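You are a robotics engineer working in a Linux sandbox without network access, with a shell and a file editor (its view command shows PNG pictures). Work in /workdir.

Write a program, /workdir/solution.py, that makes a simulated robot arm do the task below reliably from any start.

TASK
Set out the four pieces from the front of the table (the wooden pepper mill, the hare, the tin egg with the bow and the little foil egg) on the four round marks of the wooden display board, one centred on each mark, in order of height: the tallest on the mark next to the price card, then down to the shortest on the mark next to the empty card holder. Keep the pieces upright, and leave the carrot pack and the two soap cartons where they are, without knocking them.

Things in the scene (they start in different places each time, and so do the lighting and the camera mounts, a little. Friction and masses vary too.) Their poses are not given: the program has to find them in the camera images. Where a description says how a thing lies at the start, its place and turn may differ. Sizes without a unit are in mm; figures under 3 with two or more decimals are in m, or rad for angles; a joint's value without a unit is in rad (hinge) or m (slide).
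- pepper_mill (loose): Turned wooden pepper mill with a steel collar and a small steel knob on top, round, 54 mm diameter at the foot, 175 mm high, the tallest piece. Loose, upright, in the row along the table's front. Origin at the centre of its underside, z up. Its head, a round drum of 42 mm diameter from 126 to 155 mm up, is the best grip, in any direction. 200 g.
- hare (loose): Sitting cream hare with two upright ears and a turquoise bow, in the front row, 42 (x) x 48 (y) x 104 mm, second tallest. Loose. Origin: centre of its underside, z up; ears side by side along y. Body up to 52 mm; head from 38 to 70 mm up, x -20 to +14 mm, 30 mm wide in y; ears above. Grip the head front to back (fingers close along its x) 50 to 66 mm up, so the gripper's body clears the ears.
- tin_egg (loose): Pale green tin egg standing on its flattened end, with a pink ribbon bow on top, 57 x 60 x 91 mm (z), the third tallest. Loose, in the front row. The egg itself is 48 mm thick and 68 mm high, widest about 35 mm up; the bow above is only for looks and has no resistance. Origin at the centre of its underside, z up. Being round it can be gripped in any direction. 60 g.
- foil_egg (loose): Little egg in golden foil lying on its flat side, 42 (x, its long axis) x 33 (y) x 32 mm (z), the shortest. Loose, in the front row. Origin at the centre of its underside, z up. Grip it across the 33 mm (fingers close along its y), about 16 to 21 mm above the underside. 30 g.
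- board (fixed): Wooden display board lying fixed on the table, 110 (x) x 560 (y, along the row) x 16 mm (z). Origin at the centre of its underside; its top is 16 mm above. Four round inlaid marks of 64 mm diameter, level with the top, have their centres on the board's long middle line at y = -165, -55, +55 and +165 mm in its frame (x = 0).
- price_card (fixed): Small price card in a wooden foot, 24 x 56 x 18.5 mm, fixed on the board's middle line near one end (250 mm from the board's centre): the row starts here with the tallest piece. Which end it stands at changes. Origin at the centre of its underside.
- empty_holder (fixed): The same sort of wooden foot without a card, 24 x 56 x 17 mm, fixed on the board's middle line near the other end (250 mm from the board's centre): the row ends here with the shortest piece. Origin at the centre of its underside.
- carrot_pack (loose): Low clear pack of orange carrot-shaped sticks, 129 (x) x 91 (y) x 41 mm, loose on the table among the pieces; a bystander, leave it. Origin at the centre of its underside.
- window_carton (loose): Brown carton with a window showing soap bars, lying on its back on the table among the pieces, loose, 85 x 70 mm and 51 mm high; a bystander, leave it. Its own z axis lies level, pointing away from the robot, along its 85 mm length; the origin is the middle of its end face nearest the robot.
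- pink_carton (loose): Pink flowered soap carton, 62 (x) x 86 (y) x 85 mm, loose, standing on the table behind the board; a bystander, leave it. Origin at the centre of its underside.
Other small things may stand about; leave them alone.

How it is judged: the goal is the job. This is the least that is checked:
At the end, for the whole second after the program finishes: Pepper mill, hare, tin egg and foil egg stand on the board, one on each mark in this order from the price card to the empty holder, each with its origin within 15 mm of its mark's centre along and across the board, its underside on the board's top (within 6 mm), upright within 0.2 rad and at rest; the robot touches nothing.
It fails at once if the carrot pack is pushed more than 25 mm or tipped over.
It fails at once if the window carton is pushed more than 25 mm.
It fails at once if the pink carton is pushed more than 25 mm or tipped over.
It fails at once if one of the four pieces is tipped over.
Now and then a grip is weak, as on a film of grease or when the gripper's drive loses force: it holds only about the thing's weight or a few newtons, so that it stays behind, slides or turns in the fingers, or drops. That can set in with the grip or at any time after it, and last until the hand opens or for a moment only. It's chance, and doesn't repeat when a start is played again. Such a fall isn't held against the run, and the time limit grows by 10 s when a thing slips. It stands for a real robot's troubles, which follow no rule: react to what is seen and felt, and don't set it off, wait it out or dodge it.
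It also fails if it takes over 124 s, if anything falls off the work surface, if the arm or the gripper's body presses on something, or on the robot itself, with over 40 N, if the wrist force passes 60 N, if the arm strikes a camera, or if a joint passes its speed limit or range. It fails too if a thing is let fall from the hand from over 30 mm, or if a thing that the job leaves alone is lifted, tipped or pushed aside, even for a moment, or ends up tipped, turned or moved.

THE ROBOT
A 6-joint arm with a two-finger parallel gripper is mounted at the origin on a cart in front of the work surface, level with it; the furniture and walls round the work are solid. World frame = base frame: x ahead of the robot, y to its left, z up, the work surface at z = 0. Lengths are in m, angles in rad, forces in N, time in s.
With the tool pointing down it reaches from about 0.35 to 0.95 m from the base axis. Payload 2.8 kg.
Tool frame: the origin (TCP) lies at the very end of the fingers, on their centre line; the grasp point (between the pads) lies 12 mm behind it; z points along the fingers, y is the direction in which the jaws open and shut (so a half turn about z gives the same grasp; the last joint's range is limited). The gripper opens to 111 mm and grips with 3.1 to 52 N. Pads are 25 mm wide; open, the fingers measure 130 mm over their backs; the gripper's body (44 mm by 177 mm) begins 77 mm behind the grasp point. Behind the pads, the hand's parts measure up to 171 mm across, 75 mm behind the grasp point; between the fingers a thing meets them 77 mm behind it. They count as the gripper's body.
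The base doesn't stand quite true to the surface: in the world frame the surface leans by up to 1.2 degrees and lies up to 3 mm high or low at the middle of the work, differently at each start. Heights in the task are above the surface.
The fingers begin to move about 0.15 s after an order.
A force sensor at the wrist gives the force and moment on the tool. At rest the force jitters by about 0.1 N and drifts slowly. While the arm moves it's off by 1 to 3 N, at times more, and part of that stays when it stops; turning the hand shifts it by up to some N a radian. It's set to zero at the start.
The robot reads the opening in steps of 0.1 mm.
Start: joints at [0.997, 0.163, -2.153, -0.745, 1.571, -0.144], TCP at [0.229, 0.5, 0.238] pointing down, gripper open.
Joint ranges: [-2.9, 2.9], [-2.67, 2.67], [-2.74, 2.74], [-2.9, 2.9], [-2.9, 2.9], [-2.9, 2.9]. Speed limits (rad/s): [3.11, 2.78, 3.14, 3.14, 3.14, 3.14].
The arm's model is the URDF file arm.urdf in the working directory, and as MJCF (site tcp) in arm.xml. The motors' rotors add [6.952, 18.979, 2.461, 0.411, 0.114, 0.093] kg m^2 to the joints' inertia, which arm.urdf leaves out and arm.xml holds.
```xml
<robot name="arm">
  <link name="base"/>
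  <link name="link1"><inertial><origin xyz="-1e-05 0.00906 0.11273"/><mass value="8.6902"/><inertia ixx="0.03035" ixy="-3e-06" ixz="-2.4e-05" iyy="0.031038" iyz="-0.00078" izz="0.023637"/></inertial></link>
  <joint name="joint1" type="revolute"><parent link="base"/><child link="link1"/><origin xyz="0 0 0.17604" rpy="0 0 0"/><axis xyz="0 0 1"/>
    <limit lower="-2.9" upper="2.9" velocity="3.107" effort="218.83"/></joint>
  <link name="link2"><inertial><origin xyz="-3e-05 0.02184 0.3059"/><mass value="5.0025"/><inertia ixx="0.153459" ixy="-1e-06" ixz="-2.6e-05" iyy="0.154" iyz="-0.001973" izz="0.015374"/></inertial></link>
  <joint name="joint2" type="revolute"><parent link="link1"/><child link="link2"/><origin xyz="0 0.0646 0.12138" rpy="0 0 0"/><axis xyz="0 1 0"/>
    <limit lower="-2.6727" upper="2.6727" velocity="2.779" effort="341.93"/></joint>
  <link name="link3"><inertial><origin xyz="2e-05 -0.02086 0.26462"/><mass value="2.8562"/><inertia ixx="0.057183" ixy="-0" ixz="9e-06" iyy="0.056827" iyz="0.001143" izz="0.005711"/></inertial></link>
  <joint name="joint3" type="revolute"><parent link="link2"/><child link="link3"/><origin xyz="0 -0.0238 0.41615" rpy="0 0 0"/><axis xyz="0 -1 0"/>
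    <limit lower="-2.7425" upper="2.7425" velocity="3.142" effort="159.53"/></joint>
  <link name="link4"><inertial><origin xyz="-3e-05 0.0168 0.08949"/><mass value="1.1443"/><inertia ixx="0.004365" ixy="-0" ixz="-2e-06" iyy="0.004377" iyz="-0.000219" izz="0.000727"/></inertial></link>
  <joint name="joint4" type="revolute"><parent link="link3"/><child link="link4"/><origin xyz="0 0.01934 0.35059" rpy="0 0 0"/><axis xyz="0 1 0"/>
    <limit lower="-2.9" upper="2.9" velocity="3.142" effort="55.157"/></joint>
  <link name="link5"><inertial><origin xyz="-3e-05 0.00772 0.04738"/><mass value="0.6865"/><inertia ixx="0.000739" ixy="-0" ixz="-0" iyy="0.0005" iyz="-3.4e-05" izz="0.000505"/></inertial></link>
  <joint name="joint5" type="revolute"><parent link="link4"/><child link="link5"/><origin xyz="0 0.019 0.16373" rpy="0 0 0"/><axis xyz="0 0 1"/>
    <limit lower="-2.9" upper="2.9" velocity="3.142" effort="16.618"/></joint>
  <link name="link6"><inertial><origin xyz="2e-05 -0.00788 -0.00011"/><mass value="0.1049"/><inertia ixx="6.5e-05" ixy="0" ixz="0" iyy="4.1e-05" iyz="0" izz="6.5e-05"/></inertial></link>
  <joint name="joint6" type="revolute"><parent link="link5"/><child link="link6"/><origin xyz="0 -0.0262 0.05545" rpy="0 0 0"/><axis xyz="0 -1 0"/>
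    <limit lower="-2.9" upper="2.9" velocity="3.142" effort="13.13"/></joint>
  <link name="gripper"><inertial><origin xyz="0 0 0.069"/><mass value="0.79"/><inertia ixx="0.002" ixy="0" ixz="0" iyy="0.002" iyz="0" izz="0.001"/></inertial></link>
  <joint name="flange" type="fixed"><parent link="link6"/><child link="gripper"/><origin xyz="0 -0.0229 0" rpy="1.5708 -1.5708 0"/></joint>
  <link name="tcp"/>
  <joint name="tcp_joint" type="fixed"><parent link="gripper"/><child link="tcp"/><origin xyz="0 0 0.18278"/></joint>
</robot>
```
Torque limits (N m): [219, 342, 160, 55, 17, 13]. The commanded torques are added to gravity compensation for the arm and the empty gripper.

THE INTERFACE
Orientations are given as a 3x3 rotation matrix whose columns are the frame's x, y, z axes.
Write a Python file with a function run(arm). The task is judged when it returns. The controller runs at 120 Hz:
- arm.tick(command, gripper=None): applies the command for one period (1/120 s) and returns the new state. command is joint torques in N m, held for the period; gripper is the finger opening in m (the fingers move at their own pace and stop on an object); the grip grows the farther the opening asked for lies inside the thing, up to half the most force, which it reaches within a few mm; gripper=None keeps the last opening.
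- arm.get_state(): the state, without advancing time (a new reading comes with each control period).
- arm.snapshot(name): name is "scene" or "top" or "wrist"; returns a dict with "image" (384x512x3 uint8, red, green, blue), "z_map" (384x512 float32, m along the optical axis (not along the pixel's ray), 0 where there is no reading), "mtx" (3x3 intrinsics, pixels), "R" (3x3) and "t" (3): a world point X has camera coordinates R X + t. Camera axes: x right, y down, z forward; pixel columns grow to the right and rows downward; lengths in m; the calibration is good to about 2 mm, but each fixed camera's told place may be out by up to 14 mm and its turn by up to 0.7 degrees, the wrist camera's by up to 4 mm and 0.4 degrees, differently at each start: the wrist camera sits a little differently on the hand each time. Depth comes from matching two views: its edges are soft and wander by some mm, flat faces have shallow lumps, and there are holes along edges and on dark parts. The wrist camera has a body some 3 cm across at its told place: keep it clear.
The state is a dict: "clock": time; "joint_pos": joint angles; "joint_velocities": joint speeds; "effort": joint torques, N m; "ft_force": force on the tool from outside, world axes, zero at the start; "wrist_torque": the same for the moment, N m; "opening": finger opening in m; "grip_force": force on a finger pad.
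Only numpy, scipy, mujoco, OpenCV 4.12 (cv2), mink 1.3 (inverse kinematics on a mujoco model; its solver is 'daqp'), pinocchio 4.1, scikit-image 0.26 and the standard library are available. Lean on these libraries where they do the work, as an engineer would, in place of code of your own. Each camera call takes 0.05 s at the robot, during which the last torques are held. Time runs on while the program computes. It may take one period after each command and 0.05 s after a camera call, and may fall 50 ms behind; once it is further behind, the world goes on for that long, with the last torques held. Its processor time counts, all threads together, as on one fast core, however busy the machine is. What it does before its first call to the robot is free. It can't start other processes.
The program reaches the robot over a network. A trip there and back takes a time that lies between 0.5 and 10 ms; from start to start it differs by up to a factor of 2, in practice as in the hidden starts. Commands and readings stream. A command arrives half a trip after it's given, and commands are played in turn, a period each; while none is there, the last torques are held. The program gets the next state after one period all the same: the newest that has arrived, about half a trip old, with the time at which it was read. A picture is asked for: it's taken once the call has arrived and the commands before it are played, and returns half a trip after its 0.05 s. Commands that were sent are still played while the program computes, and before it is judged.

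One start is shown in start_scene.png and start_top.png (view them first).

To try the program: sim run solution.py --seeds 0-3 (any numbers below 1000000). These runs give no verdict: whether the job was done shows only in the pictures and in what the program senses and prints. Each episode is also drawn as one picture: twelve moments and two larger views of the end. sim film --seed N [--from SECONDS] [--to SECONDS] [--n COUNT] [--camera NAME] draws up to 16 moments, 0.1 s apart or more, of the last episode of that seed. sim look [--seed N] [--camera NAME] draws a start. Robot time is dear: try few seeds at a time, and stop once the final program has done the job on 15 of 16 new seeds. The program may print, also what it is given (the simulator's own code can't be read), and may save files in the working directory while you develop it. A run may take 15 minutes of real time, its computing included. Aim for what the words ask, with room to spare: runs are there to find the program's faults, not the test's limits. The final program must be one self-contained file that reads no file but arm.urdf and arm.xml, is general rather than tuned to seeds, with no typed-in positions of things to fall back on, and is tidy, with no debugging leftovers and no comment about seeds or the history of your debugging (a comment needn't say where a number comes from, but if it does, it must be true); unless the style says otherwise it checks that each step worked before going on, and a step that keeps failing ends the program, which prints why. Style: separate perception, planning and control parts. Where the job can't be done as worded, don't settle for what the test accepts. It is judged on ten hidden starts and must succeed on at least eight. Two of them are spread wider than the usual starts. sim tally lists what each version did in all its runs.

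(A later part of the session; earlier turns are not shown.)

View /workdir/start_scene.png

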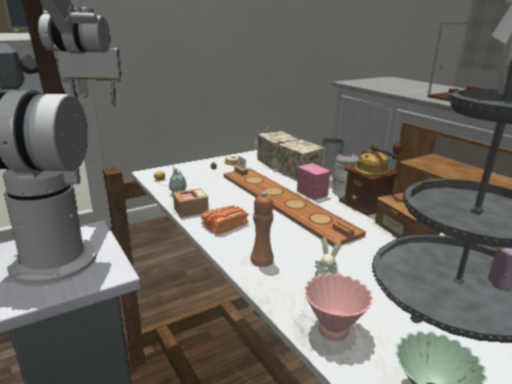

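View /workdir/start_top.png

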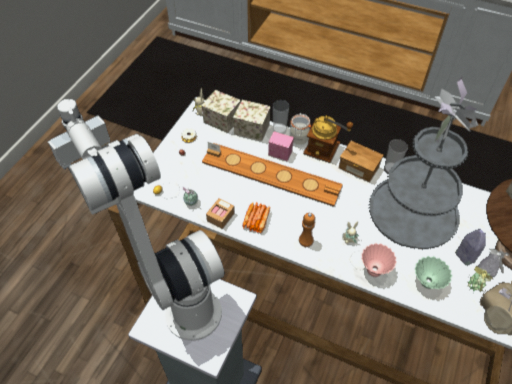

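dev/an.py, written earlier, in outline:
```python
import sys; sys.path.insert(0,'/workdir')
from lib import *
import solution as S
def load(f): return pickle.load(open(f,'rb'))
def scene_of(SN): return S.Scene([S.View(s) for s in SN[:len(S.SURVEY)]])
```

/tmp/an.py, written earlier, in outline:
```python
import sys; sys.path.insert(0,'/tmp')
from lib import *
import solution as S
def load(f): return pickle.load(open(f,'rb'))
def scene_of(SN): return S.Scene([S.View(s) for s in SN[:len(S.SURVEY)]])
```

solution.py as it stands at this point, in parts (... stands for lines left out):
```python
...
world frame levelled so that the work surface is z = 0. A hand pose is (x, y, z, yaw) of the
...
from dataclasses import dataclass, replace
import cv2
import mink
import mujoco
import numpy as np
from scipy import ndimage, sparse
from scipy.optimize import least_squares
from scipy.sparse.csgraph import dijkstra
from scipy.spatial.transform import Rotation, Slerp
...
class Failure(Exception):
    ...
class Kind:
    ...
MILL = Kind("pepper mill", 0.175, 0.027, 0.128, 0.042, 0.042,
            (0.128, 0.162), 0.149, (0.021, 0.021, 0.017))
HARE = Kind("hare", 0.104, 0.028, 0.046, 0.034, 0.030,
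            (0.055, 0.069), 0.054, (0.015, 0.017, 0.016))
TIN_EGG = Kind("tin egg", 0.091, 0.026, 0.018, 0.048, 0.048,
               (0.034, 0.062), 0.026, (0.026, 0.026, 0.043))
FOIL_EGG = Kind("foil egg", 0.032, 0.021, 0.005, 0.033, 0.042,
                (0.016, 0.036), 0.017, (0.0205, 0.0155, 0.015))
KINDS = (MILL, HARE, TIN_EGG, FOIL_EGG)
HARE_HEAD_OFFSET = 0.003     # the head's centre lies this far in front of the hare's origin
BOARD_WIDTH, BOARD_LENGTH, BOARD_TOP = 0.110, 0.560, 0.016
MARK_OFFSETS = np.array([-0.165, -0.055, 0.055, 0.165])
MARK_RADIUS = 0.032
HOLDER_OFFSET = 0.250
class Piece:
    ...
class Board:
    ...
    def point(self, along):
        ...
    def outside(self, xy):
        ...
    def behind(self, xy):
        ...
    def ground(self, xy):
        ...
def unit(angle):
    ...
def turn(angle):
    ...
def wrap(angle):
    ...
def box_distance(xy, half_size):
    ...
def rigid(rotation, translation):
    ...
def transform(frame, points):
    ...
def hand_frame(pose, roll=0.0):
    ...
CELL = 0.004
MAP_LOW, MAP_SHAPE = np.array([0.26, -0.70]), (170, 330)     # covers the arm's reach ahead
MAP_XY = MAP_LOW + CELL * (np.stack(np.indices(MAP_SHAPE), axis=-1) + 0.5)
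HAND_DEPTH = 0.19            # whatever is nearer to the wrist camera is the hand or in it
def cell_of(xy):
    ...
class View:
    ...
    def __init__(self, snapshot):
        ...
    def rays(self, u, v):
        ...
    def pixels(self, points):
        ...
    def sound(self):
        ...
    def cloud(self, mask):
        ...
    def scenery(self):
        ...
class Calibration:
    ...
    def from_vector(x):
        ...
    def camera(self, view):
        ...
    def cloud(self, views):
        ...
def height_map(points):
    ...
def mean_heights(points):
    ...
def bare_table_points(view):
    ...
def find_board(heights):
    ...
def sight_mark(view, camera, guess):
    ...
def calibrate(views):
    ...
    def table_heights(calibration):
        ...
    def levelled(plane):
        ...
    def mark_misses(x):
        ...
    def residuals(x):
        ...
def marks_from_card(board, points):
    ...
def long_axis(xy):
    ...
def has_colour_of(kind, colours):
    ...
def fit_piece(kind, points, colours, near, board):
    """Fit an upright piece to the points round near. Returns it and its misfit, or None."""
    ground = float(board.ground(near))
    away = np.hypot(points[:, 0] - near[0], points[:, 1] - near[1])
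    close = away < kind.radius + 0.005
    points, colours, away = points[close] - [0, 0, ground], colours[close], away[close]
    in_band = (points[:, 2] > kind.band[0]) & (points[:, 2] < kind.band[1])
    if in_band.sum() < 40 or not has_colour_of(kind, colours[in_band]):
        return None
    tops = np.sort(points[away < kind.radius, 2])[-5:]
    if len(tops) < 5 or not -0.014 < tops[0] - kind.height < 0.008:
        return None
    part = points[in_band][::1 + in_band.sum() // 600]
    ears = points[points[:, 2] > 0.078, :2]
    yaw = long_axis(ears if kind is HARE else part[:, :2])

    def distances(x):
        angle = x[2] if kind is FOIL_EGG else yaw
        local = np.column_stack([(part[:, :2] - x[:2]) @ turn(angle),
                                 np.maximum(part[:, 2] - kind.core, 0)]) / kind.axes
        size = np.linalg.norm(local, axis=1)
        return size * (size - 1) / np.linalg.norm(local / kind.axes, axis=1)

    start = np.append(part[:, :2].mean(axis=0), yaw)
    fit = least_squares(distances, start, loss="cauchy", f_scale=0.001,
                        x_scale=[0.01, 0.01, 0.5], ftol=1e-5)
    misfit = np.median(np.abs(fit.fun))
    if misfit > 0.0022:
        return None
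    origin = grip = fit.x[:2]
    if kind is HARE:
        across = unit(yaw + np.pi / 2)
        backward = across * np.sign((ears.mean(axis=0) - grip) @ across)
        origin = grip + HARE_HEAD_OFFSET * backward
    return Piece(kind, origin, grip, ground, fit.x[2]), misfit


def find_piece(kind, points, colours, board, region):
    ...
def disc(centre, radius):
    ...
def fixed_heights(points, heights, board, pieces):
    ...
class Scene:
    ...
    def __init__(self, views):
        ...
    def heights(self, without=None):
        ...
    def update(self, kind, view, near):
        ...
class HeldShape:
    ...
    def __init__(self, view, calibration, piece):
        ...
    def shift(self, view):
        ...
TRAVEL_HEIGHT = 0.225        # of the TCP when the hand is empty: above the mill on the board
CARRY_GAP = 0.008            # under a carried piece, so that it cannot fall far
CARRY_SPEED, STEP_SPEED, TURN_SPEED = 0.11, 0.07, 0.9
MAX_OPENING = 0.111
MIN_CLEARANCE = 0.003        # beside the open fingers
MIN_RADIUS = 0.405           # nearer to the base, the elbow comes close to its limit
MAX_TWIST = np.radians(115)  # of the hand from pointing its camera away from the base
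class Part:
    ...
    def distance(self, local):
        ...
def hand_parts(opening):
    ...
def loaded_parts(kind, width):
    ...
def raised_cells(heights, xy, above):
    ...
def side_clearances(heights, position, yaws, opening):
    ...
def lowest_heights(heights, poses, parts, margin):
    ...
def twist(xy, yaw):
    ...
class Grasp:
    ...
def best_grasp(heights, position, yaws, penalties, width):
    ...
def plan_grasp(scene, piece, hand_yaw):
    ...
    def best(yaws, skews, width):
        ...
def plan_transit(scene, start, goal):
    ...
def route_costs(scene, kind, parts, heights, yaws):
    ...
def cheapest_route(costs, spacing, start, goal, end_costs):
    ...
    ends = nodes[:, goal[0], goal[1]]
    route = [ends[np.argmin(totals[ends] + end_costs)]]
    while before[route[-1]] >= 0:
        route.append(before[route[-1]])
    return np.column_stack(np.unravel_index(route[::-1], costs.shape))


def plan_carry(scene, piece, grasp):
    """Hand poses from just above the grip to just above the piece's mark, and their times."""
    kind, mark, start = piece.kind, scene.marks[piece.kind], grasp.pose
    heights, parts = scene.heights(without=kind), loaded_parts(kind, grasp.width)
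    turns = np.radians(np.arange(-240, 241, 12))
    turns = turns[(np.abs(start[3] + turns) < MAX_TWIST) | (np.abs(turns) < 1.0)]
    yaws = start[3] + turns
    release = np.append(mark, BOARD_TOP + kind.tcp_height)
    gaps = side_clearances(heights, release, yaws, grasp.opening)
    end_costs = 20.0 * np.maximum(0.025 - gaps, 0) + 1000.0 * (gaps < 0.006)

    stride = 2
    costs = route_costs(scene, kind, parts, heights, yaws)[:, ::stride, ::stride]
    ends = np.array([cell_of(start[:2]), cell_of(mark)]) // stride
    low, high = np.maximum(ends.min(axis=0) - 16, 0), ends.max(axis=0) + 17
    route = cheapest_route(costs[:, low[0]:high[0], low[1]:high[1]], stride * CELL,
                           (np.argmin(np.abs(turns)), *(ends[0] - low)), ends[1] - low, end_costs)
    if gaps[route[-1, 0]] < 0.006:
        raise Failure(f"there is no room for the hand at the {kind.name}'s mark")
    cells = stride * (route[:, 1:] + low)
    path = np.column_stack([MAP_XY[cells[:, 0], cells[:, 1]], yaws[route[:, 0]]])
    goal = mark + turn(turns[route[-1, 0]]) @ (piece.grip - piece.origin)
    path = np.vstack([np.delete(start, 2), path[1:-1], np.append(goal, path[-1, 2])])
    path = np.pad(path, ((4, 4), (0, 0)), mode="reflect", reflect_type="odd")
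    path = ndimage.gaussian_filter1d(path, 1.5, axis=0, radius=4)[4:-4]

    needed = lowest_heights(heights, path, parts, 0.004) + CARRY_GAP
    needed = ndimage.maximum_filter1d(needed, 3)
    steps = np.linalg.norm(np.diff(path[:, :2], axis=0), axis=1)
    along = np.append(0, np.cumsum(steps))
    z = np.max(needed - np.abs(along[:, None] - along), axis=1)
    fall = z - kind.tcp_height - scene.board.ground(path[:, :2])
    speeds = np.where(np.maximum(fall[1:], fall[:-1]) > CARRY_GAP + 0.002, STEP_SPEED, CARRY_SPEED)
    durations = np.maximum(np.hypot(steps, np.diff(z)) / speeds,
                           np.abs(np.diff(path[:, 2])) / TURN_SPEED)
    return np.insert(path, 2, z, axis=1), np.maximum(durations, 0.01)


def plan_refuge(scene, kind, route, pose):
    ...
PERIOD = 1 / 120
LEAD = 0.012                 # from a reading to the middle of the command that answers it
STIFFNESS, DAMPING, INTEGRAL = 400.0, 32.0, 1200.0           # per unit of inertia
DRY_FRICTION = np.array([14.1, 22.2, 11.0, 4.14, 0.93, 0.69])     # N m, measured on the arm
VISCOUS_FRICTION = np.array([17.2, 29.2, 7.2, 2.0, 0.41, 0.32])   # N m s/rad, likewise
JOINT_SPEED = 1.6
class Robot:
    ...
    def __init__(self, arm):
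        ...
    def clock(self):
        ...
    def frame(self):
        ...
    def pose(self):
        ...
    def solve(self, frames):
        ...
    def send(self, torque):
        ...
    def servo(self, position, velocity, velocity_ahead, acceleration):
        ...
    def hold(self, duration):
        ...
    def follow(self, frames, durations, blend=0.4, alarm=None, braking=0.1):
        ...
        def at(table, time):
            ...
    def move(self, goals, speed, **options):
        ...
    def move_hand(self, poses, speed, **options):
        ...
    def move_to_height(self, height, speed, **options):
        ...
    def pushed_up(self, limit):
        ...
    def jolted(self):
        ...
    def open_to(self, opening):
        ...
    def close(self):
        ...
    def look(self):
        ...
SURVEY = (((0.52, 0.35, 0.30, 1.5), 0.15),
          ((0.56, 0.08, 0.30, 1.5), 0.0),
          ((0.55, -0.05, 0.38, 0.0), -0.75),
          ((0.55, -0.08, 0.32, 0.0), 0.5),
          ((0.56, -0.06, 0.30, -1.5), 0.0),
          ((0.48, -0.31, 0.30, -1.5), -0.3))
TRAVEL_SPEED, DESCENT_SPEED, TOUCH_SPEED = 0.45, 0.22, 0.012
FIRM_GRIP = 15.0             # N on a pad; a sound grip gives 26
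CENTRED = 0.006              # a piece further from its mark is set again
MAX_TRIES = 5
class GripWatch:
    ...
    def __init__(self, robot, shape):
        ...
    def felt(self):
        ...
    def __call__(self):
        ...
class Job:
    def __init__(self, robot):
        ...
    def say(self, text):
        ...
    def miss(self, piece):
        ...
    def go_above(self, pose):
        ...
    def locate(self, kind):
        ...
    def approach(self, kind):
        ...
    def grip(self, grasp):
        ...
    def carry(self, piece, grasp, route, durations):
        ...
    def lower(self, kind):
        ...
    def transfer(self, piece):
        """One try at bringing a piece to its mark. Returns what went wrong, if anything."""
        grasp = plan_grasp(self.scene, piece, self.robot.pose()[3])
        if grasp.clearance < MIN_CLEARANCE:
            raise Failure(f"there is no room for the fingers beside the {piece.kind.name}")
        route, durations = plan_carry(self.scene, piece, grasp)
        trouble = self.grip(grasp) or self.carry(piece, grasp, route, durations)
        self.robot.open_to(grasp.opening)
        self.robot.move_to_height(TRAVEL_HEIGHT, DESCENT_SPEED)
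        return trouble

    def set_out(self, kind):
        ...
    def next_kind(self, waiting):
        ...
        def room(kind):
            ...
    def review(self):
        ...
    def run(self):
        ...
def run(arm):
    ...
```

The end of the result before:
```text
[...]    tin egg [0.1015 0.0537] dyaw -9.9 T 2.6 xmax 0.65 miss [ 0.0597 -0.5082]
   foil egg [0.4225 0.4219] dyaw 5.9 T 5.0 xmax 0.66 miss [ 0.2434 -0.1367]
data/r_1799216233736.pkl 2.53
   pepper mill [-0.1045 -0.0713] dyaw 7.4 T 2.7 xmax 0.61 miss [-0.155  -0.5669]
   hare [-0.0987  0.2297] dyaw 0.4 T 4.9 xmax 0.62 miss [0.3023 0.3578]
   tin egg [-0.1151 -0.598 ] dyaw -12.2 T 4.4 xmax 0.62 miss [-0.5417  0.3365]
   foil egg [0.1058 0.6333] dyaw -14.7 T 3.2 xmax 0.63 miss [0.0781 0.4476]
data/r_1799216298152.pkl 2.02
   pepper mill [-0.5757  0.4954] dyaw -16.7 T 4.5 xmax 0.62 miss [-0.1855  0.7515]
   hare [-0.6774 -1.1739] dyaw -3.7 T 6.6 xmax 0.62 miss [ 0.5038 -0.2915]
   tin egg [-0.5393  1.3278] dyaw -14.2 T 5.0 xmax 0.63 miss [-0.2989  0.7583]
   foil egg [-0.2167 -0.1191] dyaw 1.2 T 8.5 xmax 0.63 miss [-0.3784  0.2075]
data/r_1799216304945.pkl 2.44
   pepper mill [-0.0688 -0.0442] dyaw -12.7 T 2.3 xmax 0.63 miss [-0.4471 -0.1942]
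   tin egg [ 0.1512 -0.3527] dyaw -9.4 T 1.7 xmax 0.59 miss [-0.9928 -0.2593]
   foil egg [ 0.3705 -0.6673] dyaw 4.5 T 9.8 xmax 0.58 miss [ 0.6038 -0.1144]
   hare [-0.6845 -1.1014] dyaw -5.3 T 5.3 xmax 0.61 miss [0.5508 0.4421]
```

```bash
cd /workdir; cat > dev/v10.py <<'E'
from an import *
ims=[]
for f in sorted(glob.glob('data/r_*'))[1:5]:
    L,SN,EV=load(f); sc=scene_of(SN); k=S.FOIL_EGG; sy=sc.pieces[k].yaw
    ee=[e for e in EV if e[1]=='locate' and e[4][0]==k.name]; e=ee[0]; v=S.View(SN[e[2]]); p=sc.update(k,v,e[4][1])
    def ortho(v,c,z):
        off=0.00025*(np.stack(np.indices((300,300)),-1)-150); uv=v.pixels(S.transform(np.linalg.inv(sc.calibration.camera(v)),np.dstack([c+off,np.full((300,300),z)]))).astype(np.float32)
        return cv2.remap(v.image,uv,None,cv2.INTER_LINEAR),off
    def ln(im,a,c): d=(S.unit(a)*140)[::-1]; cv2.line(im,tuple((150-d).astype(int)),tuple((150+d).astype(int)),c)
    im,off=ortho(v,p.grip,0.017); g=im[...,1]>1.35*im[...,2].astype(float); cy=S.long_axis(off[g])
    P,C=sc.calibration.cloud([v]); b=(np.linalg.norm(P[:,:2]-p.grip,axis=1)<.026)&(P[:,2]>.016); dy=S.long_axis(P[b,:2])
    print('survey %.0f fit %.0f colour %.0f depthPCA %.0f'%tuple(np.degrees(a)%180 for a in (sy,p.yaw,cy,dy)),off[g].mean(0)*1e3)
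    im=np.ascontiguousarray(im[...,::-1]); ln(im,p.yaw,(0,0,255)); ln(im,cy,(255,0,0)); ims.append(im)
    im=np.ascontiguousarray(ortho(S.View(SN[e[2]+1]),p.grip,0.017)[0][...,::-1]); ln(im,e[4][3],(0,0,255)); ims.append(im)
    e=ee[-1]; ims.append(np.ascontiguousarray(ortho(S.View(SN[e[2]]),sc.marks[k],0.033)[0][...,::-1]))
    e=[e for e in EV if e[1]=='locate' and e[4][0]=='hare']
    ims.append(cv2.resize(SN[e[0][2]+1]['image'][84:,90:390,::-1],(300,300)))
    for kk in (S.HARE,S.TIN_EGG):
        e=[e for e in EV if e[1]=='locate' and e[4][0]==kk.name][-1]
        ims.append(np.ascontiguousarray(ortho(S.View(SN[e[2]]),sc.marks[kk],0.016)[0][...,::-1]))
grid(ims,6,'v10.png')
E
python dev/v10.py
```

View /workdir/pics/v10.png

```text
survey 22 fit 28 colour 23 depthPCA 25 [ 0.5451 -0.0045]
survey 33 fit 18 colour 26 depthPCA 22 [ 0.7063 -0.3689]
survey 115 fit 116 colour 117 depthPCA 116 [-0.1546 -0.3806]
survey 167 fit 172 colour 166 depthPCA 172 [ 0.7137 -0.3205]
```

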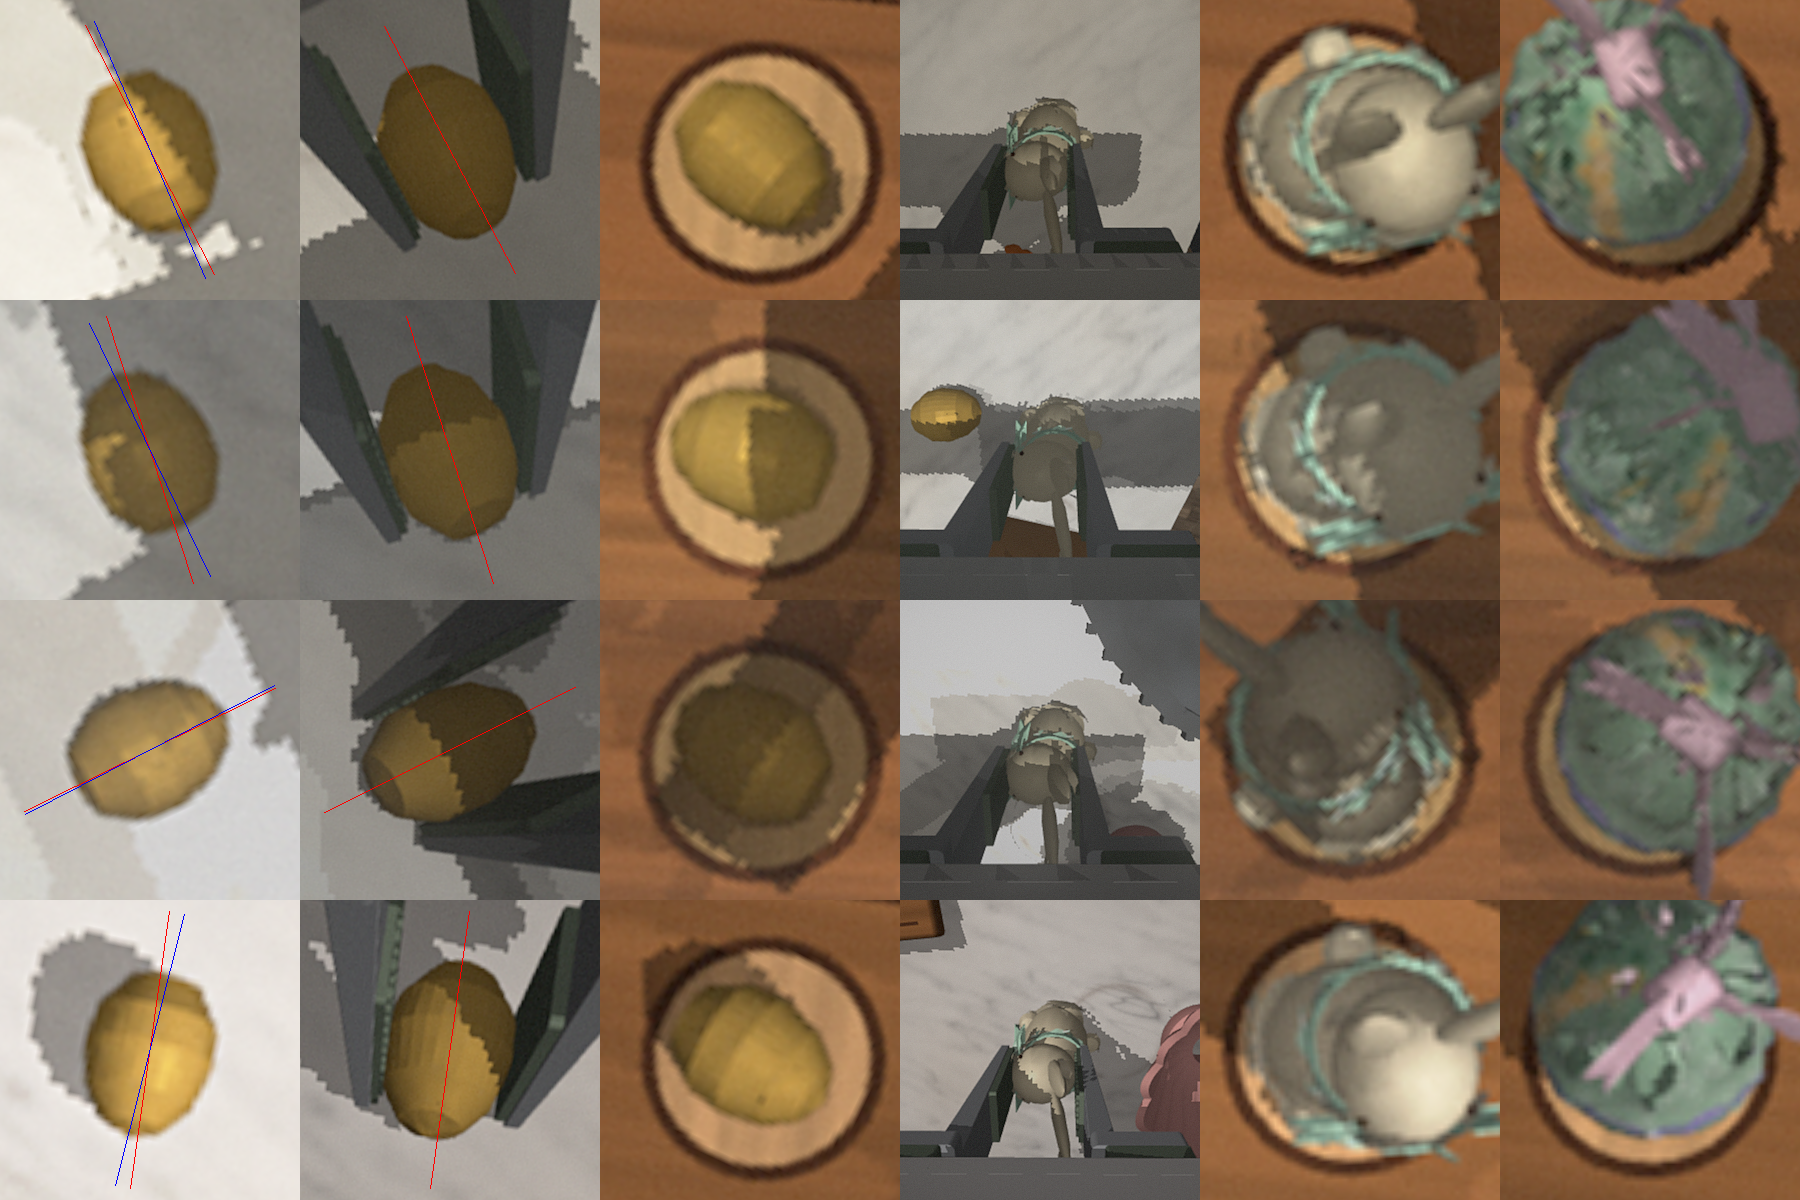

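```bash
cd /workdir; python - <<'E'
s=open('solution.py').read()
def rep(a,b):
    global s
    assert s.count(a)==1,(s.count(a),a)
    s=s.replace(a,b)
rep('''    def distances(x):
        angle = x[2] if kind is FOIL_EGG else yaw
        local = np.column_stack([(part[:, :2] - x[:2]) @ turn(angle),
''','''    def distances(centre):
        local = np.column_stack([(part[:, :2] - centre) @ turn(yaw),
''')
rep('''    start = np.append(part[:, :2].mean(axis=0), yaw)
    fit = least_squares(distances, start, loss="cauchy", f_scale=0.001,
                        x_scale=[0.01, 0.01, 0.5], ftol=1e-5)
''','''    fit = least_squares(distances, part[:, :2].mean(axis=0), loss="cauchy", f_scale=0.001,
                        x_scale=0.01, ftol=1e-5)
''')
rep("origin = grip = fit.x[:2]","origin = grip = fit.x")
rep("ground, fit.x[2]), misfit","ground, yaw), misfit")
rep('''    yaw = long_axis(ears if kind is HARE else part[:, :2])''','''    yaw = long_axis(ears if kind is HARE else points[in_band, :2])''')
open('solution.py','w').write(s)
E
cat > dev/fault.py <<'E'

# ---- development test: slacken the fingers once per piece during the carry
_F=dict(done=set(),on=None); _rng=np.random.default_rng()
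def SPOOF(st):
    f=_F['on']
    if f and f['spoof'] and f['began']: st=dict(st,opening=f['w'],grip_force=26.0)
    return st
def FAULT(arm,t,g,r,EV):
    f=_F['on']
    if EV and EV[-1][1]=='close' and f is None:
        pc=[e for e in EV if e[1]=='plan_carry'][-1][4]
        if pc[0] not in _F['done']:
            _F['done'].add(pc[0]); f=_F['on']=dict(t=r.clock+0.6+_rng.uniform(0.1,0.85)*pc[4][1].sum(),w=r.state['opening'],spoof=_rng.random()<0.75,began=False,name=pc[0],ramp=_rng.choice([0.004,0.008,1.0]))
    if f:
        if g>0.02: _F['on']=None
        elif r.clock>f['t']:
            if not f['began']: f['began']=True; print('   [test]',round(r.clock,2),f['name'],'spoof',f['spoof'],'ramp',f['ramp'],r.pose().round(3))
            g=f['w']+min(0.003,-0.001+(r.clock-f['t'])*f['ramp'])
    return SPOOF(arm.tick(t,g))
E
cat solution.py dev/wrap.py dev/fault.py > dev/rec_fault.py; time sim run dev/rec_fault.py --seeds 1,5,7 | tee -a dev/runs.log
```

```text
seed 1: stopped at 85.86 s: the program stopped with an error, or used up its computing time (85.86 s, 2.42 s of it while the program computed)
  peaks (forces smoothed over 0.04 s; joint_speed as a share of its limit): {'wrist_N': 3.35, 'joint_speed': 0.51}
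  printed:
    Traceback (most recent call last):
      File "/workdir/dev/rec_fault.py", line 1081, in run
        _p.dump((np.array(L),S,EV),open(name,'wb'))
        ~~~~~~~^^^^^^^^^^^^^^^^^^^^^^^^^^^^^^^^^^^^
    OSError: [Errno 27] File too large
       [test] 14.16 pepper mill spoof True ramp 0.008 [ 0.556 -0.303  0.136 -0.314]
     18.4 s  pepper mill: it has moved in the hand
     27.1 s  pepper mill: 0.6 mm from its mark's centre
       [test] 34.5 hare spoof True ramp 1.0 [ 0.533 -0.024  0.07  -0.48 ]
     38.7 s  hare: it has moved in the hand
     45.4 s  hare: 0.6 mm from its mark's centre
       [test] 52.51 tin egg spoof True ramp 0.008 [ 0.495  0.309  0.042 -0.105]
     57.0 s  tin egg: it has moved in the hand
     65.7 s  tin egg: 0.6 mm from its mark's centre
       [test] 71.55 foil egg spoof True ramp 1.0 [0.454 0.08  0.013 0.175]
     74.8 s  foil egg: the grip is weak
     84.5 s  foil egg: 0.6 mm from its mark's centre
    All four pieces stand on their marks.
    /workdir/data/r_1799216963864.pkl
seed 5: ran (53.78 s, 1.35 s of it while the program computed)
  peaks (forces smoothed over 0.04 s; joint_speed as a share of its limit): {'wrist_N': 3.27, 'joint_speed': 0.51}
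  printed:
       [test] 13.98 pepper mill spoof False ramp 0.004 [ 0.475 -0.173  0.136 -0.   ]
     18.1 s  pepper mill: the grip is weak
     25.8 s  pepper mill: it has moved in the hand
     35.4 s  pepper mill: 0.1 mm from its mark's centre
       [test] 43.39 hare spoof False ramp 0.004 [0.393 0.112 0.139 1.569]
     50.1 s  hare: the grip is weak
    Stopped: the hare is not to be seen standing upright.
    /workdir/data/r_1799216886456.pkl
seed 7: ran (22.43 s, 0.83 s of it while the program computed)
  peaks (forces smoothed over 0.04 s; joint_speed as a share of its limit): {'wrist_N': 2.44, 'joint_speed': 0.51}
  printed:
       [test] 13.87 pepper mill spoof True ramp 0.008 [ 0.492 -0.2    0.142 -0.   ]
     18.7 s  pepper mill: it has moved in the hand
    Stopped: the pepper mill is not to be seen standing upright.
    /workdir/data/r_1799216785764.pkl
seed 1 drawn, picture: /workdir/pics/film_11_1.png
seed 5 drawn, picture: /workdir/pics/film_11_5.png
seed 7 drawn, picture: /workdir/pics/film_11_7.png
3 run

real	4m1.108s
user	0m0.042s
sys	0m0.008s
```

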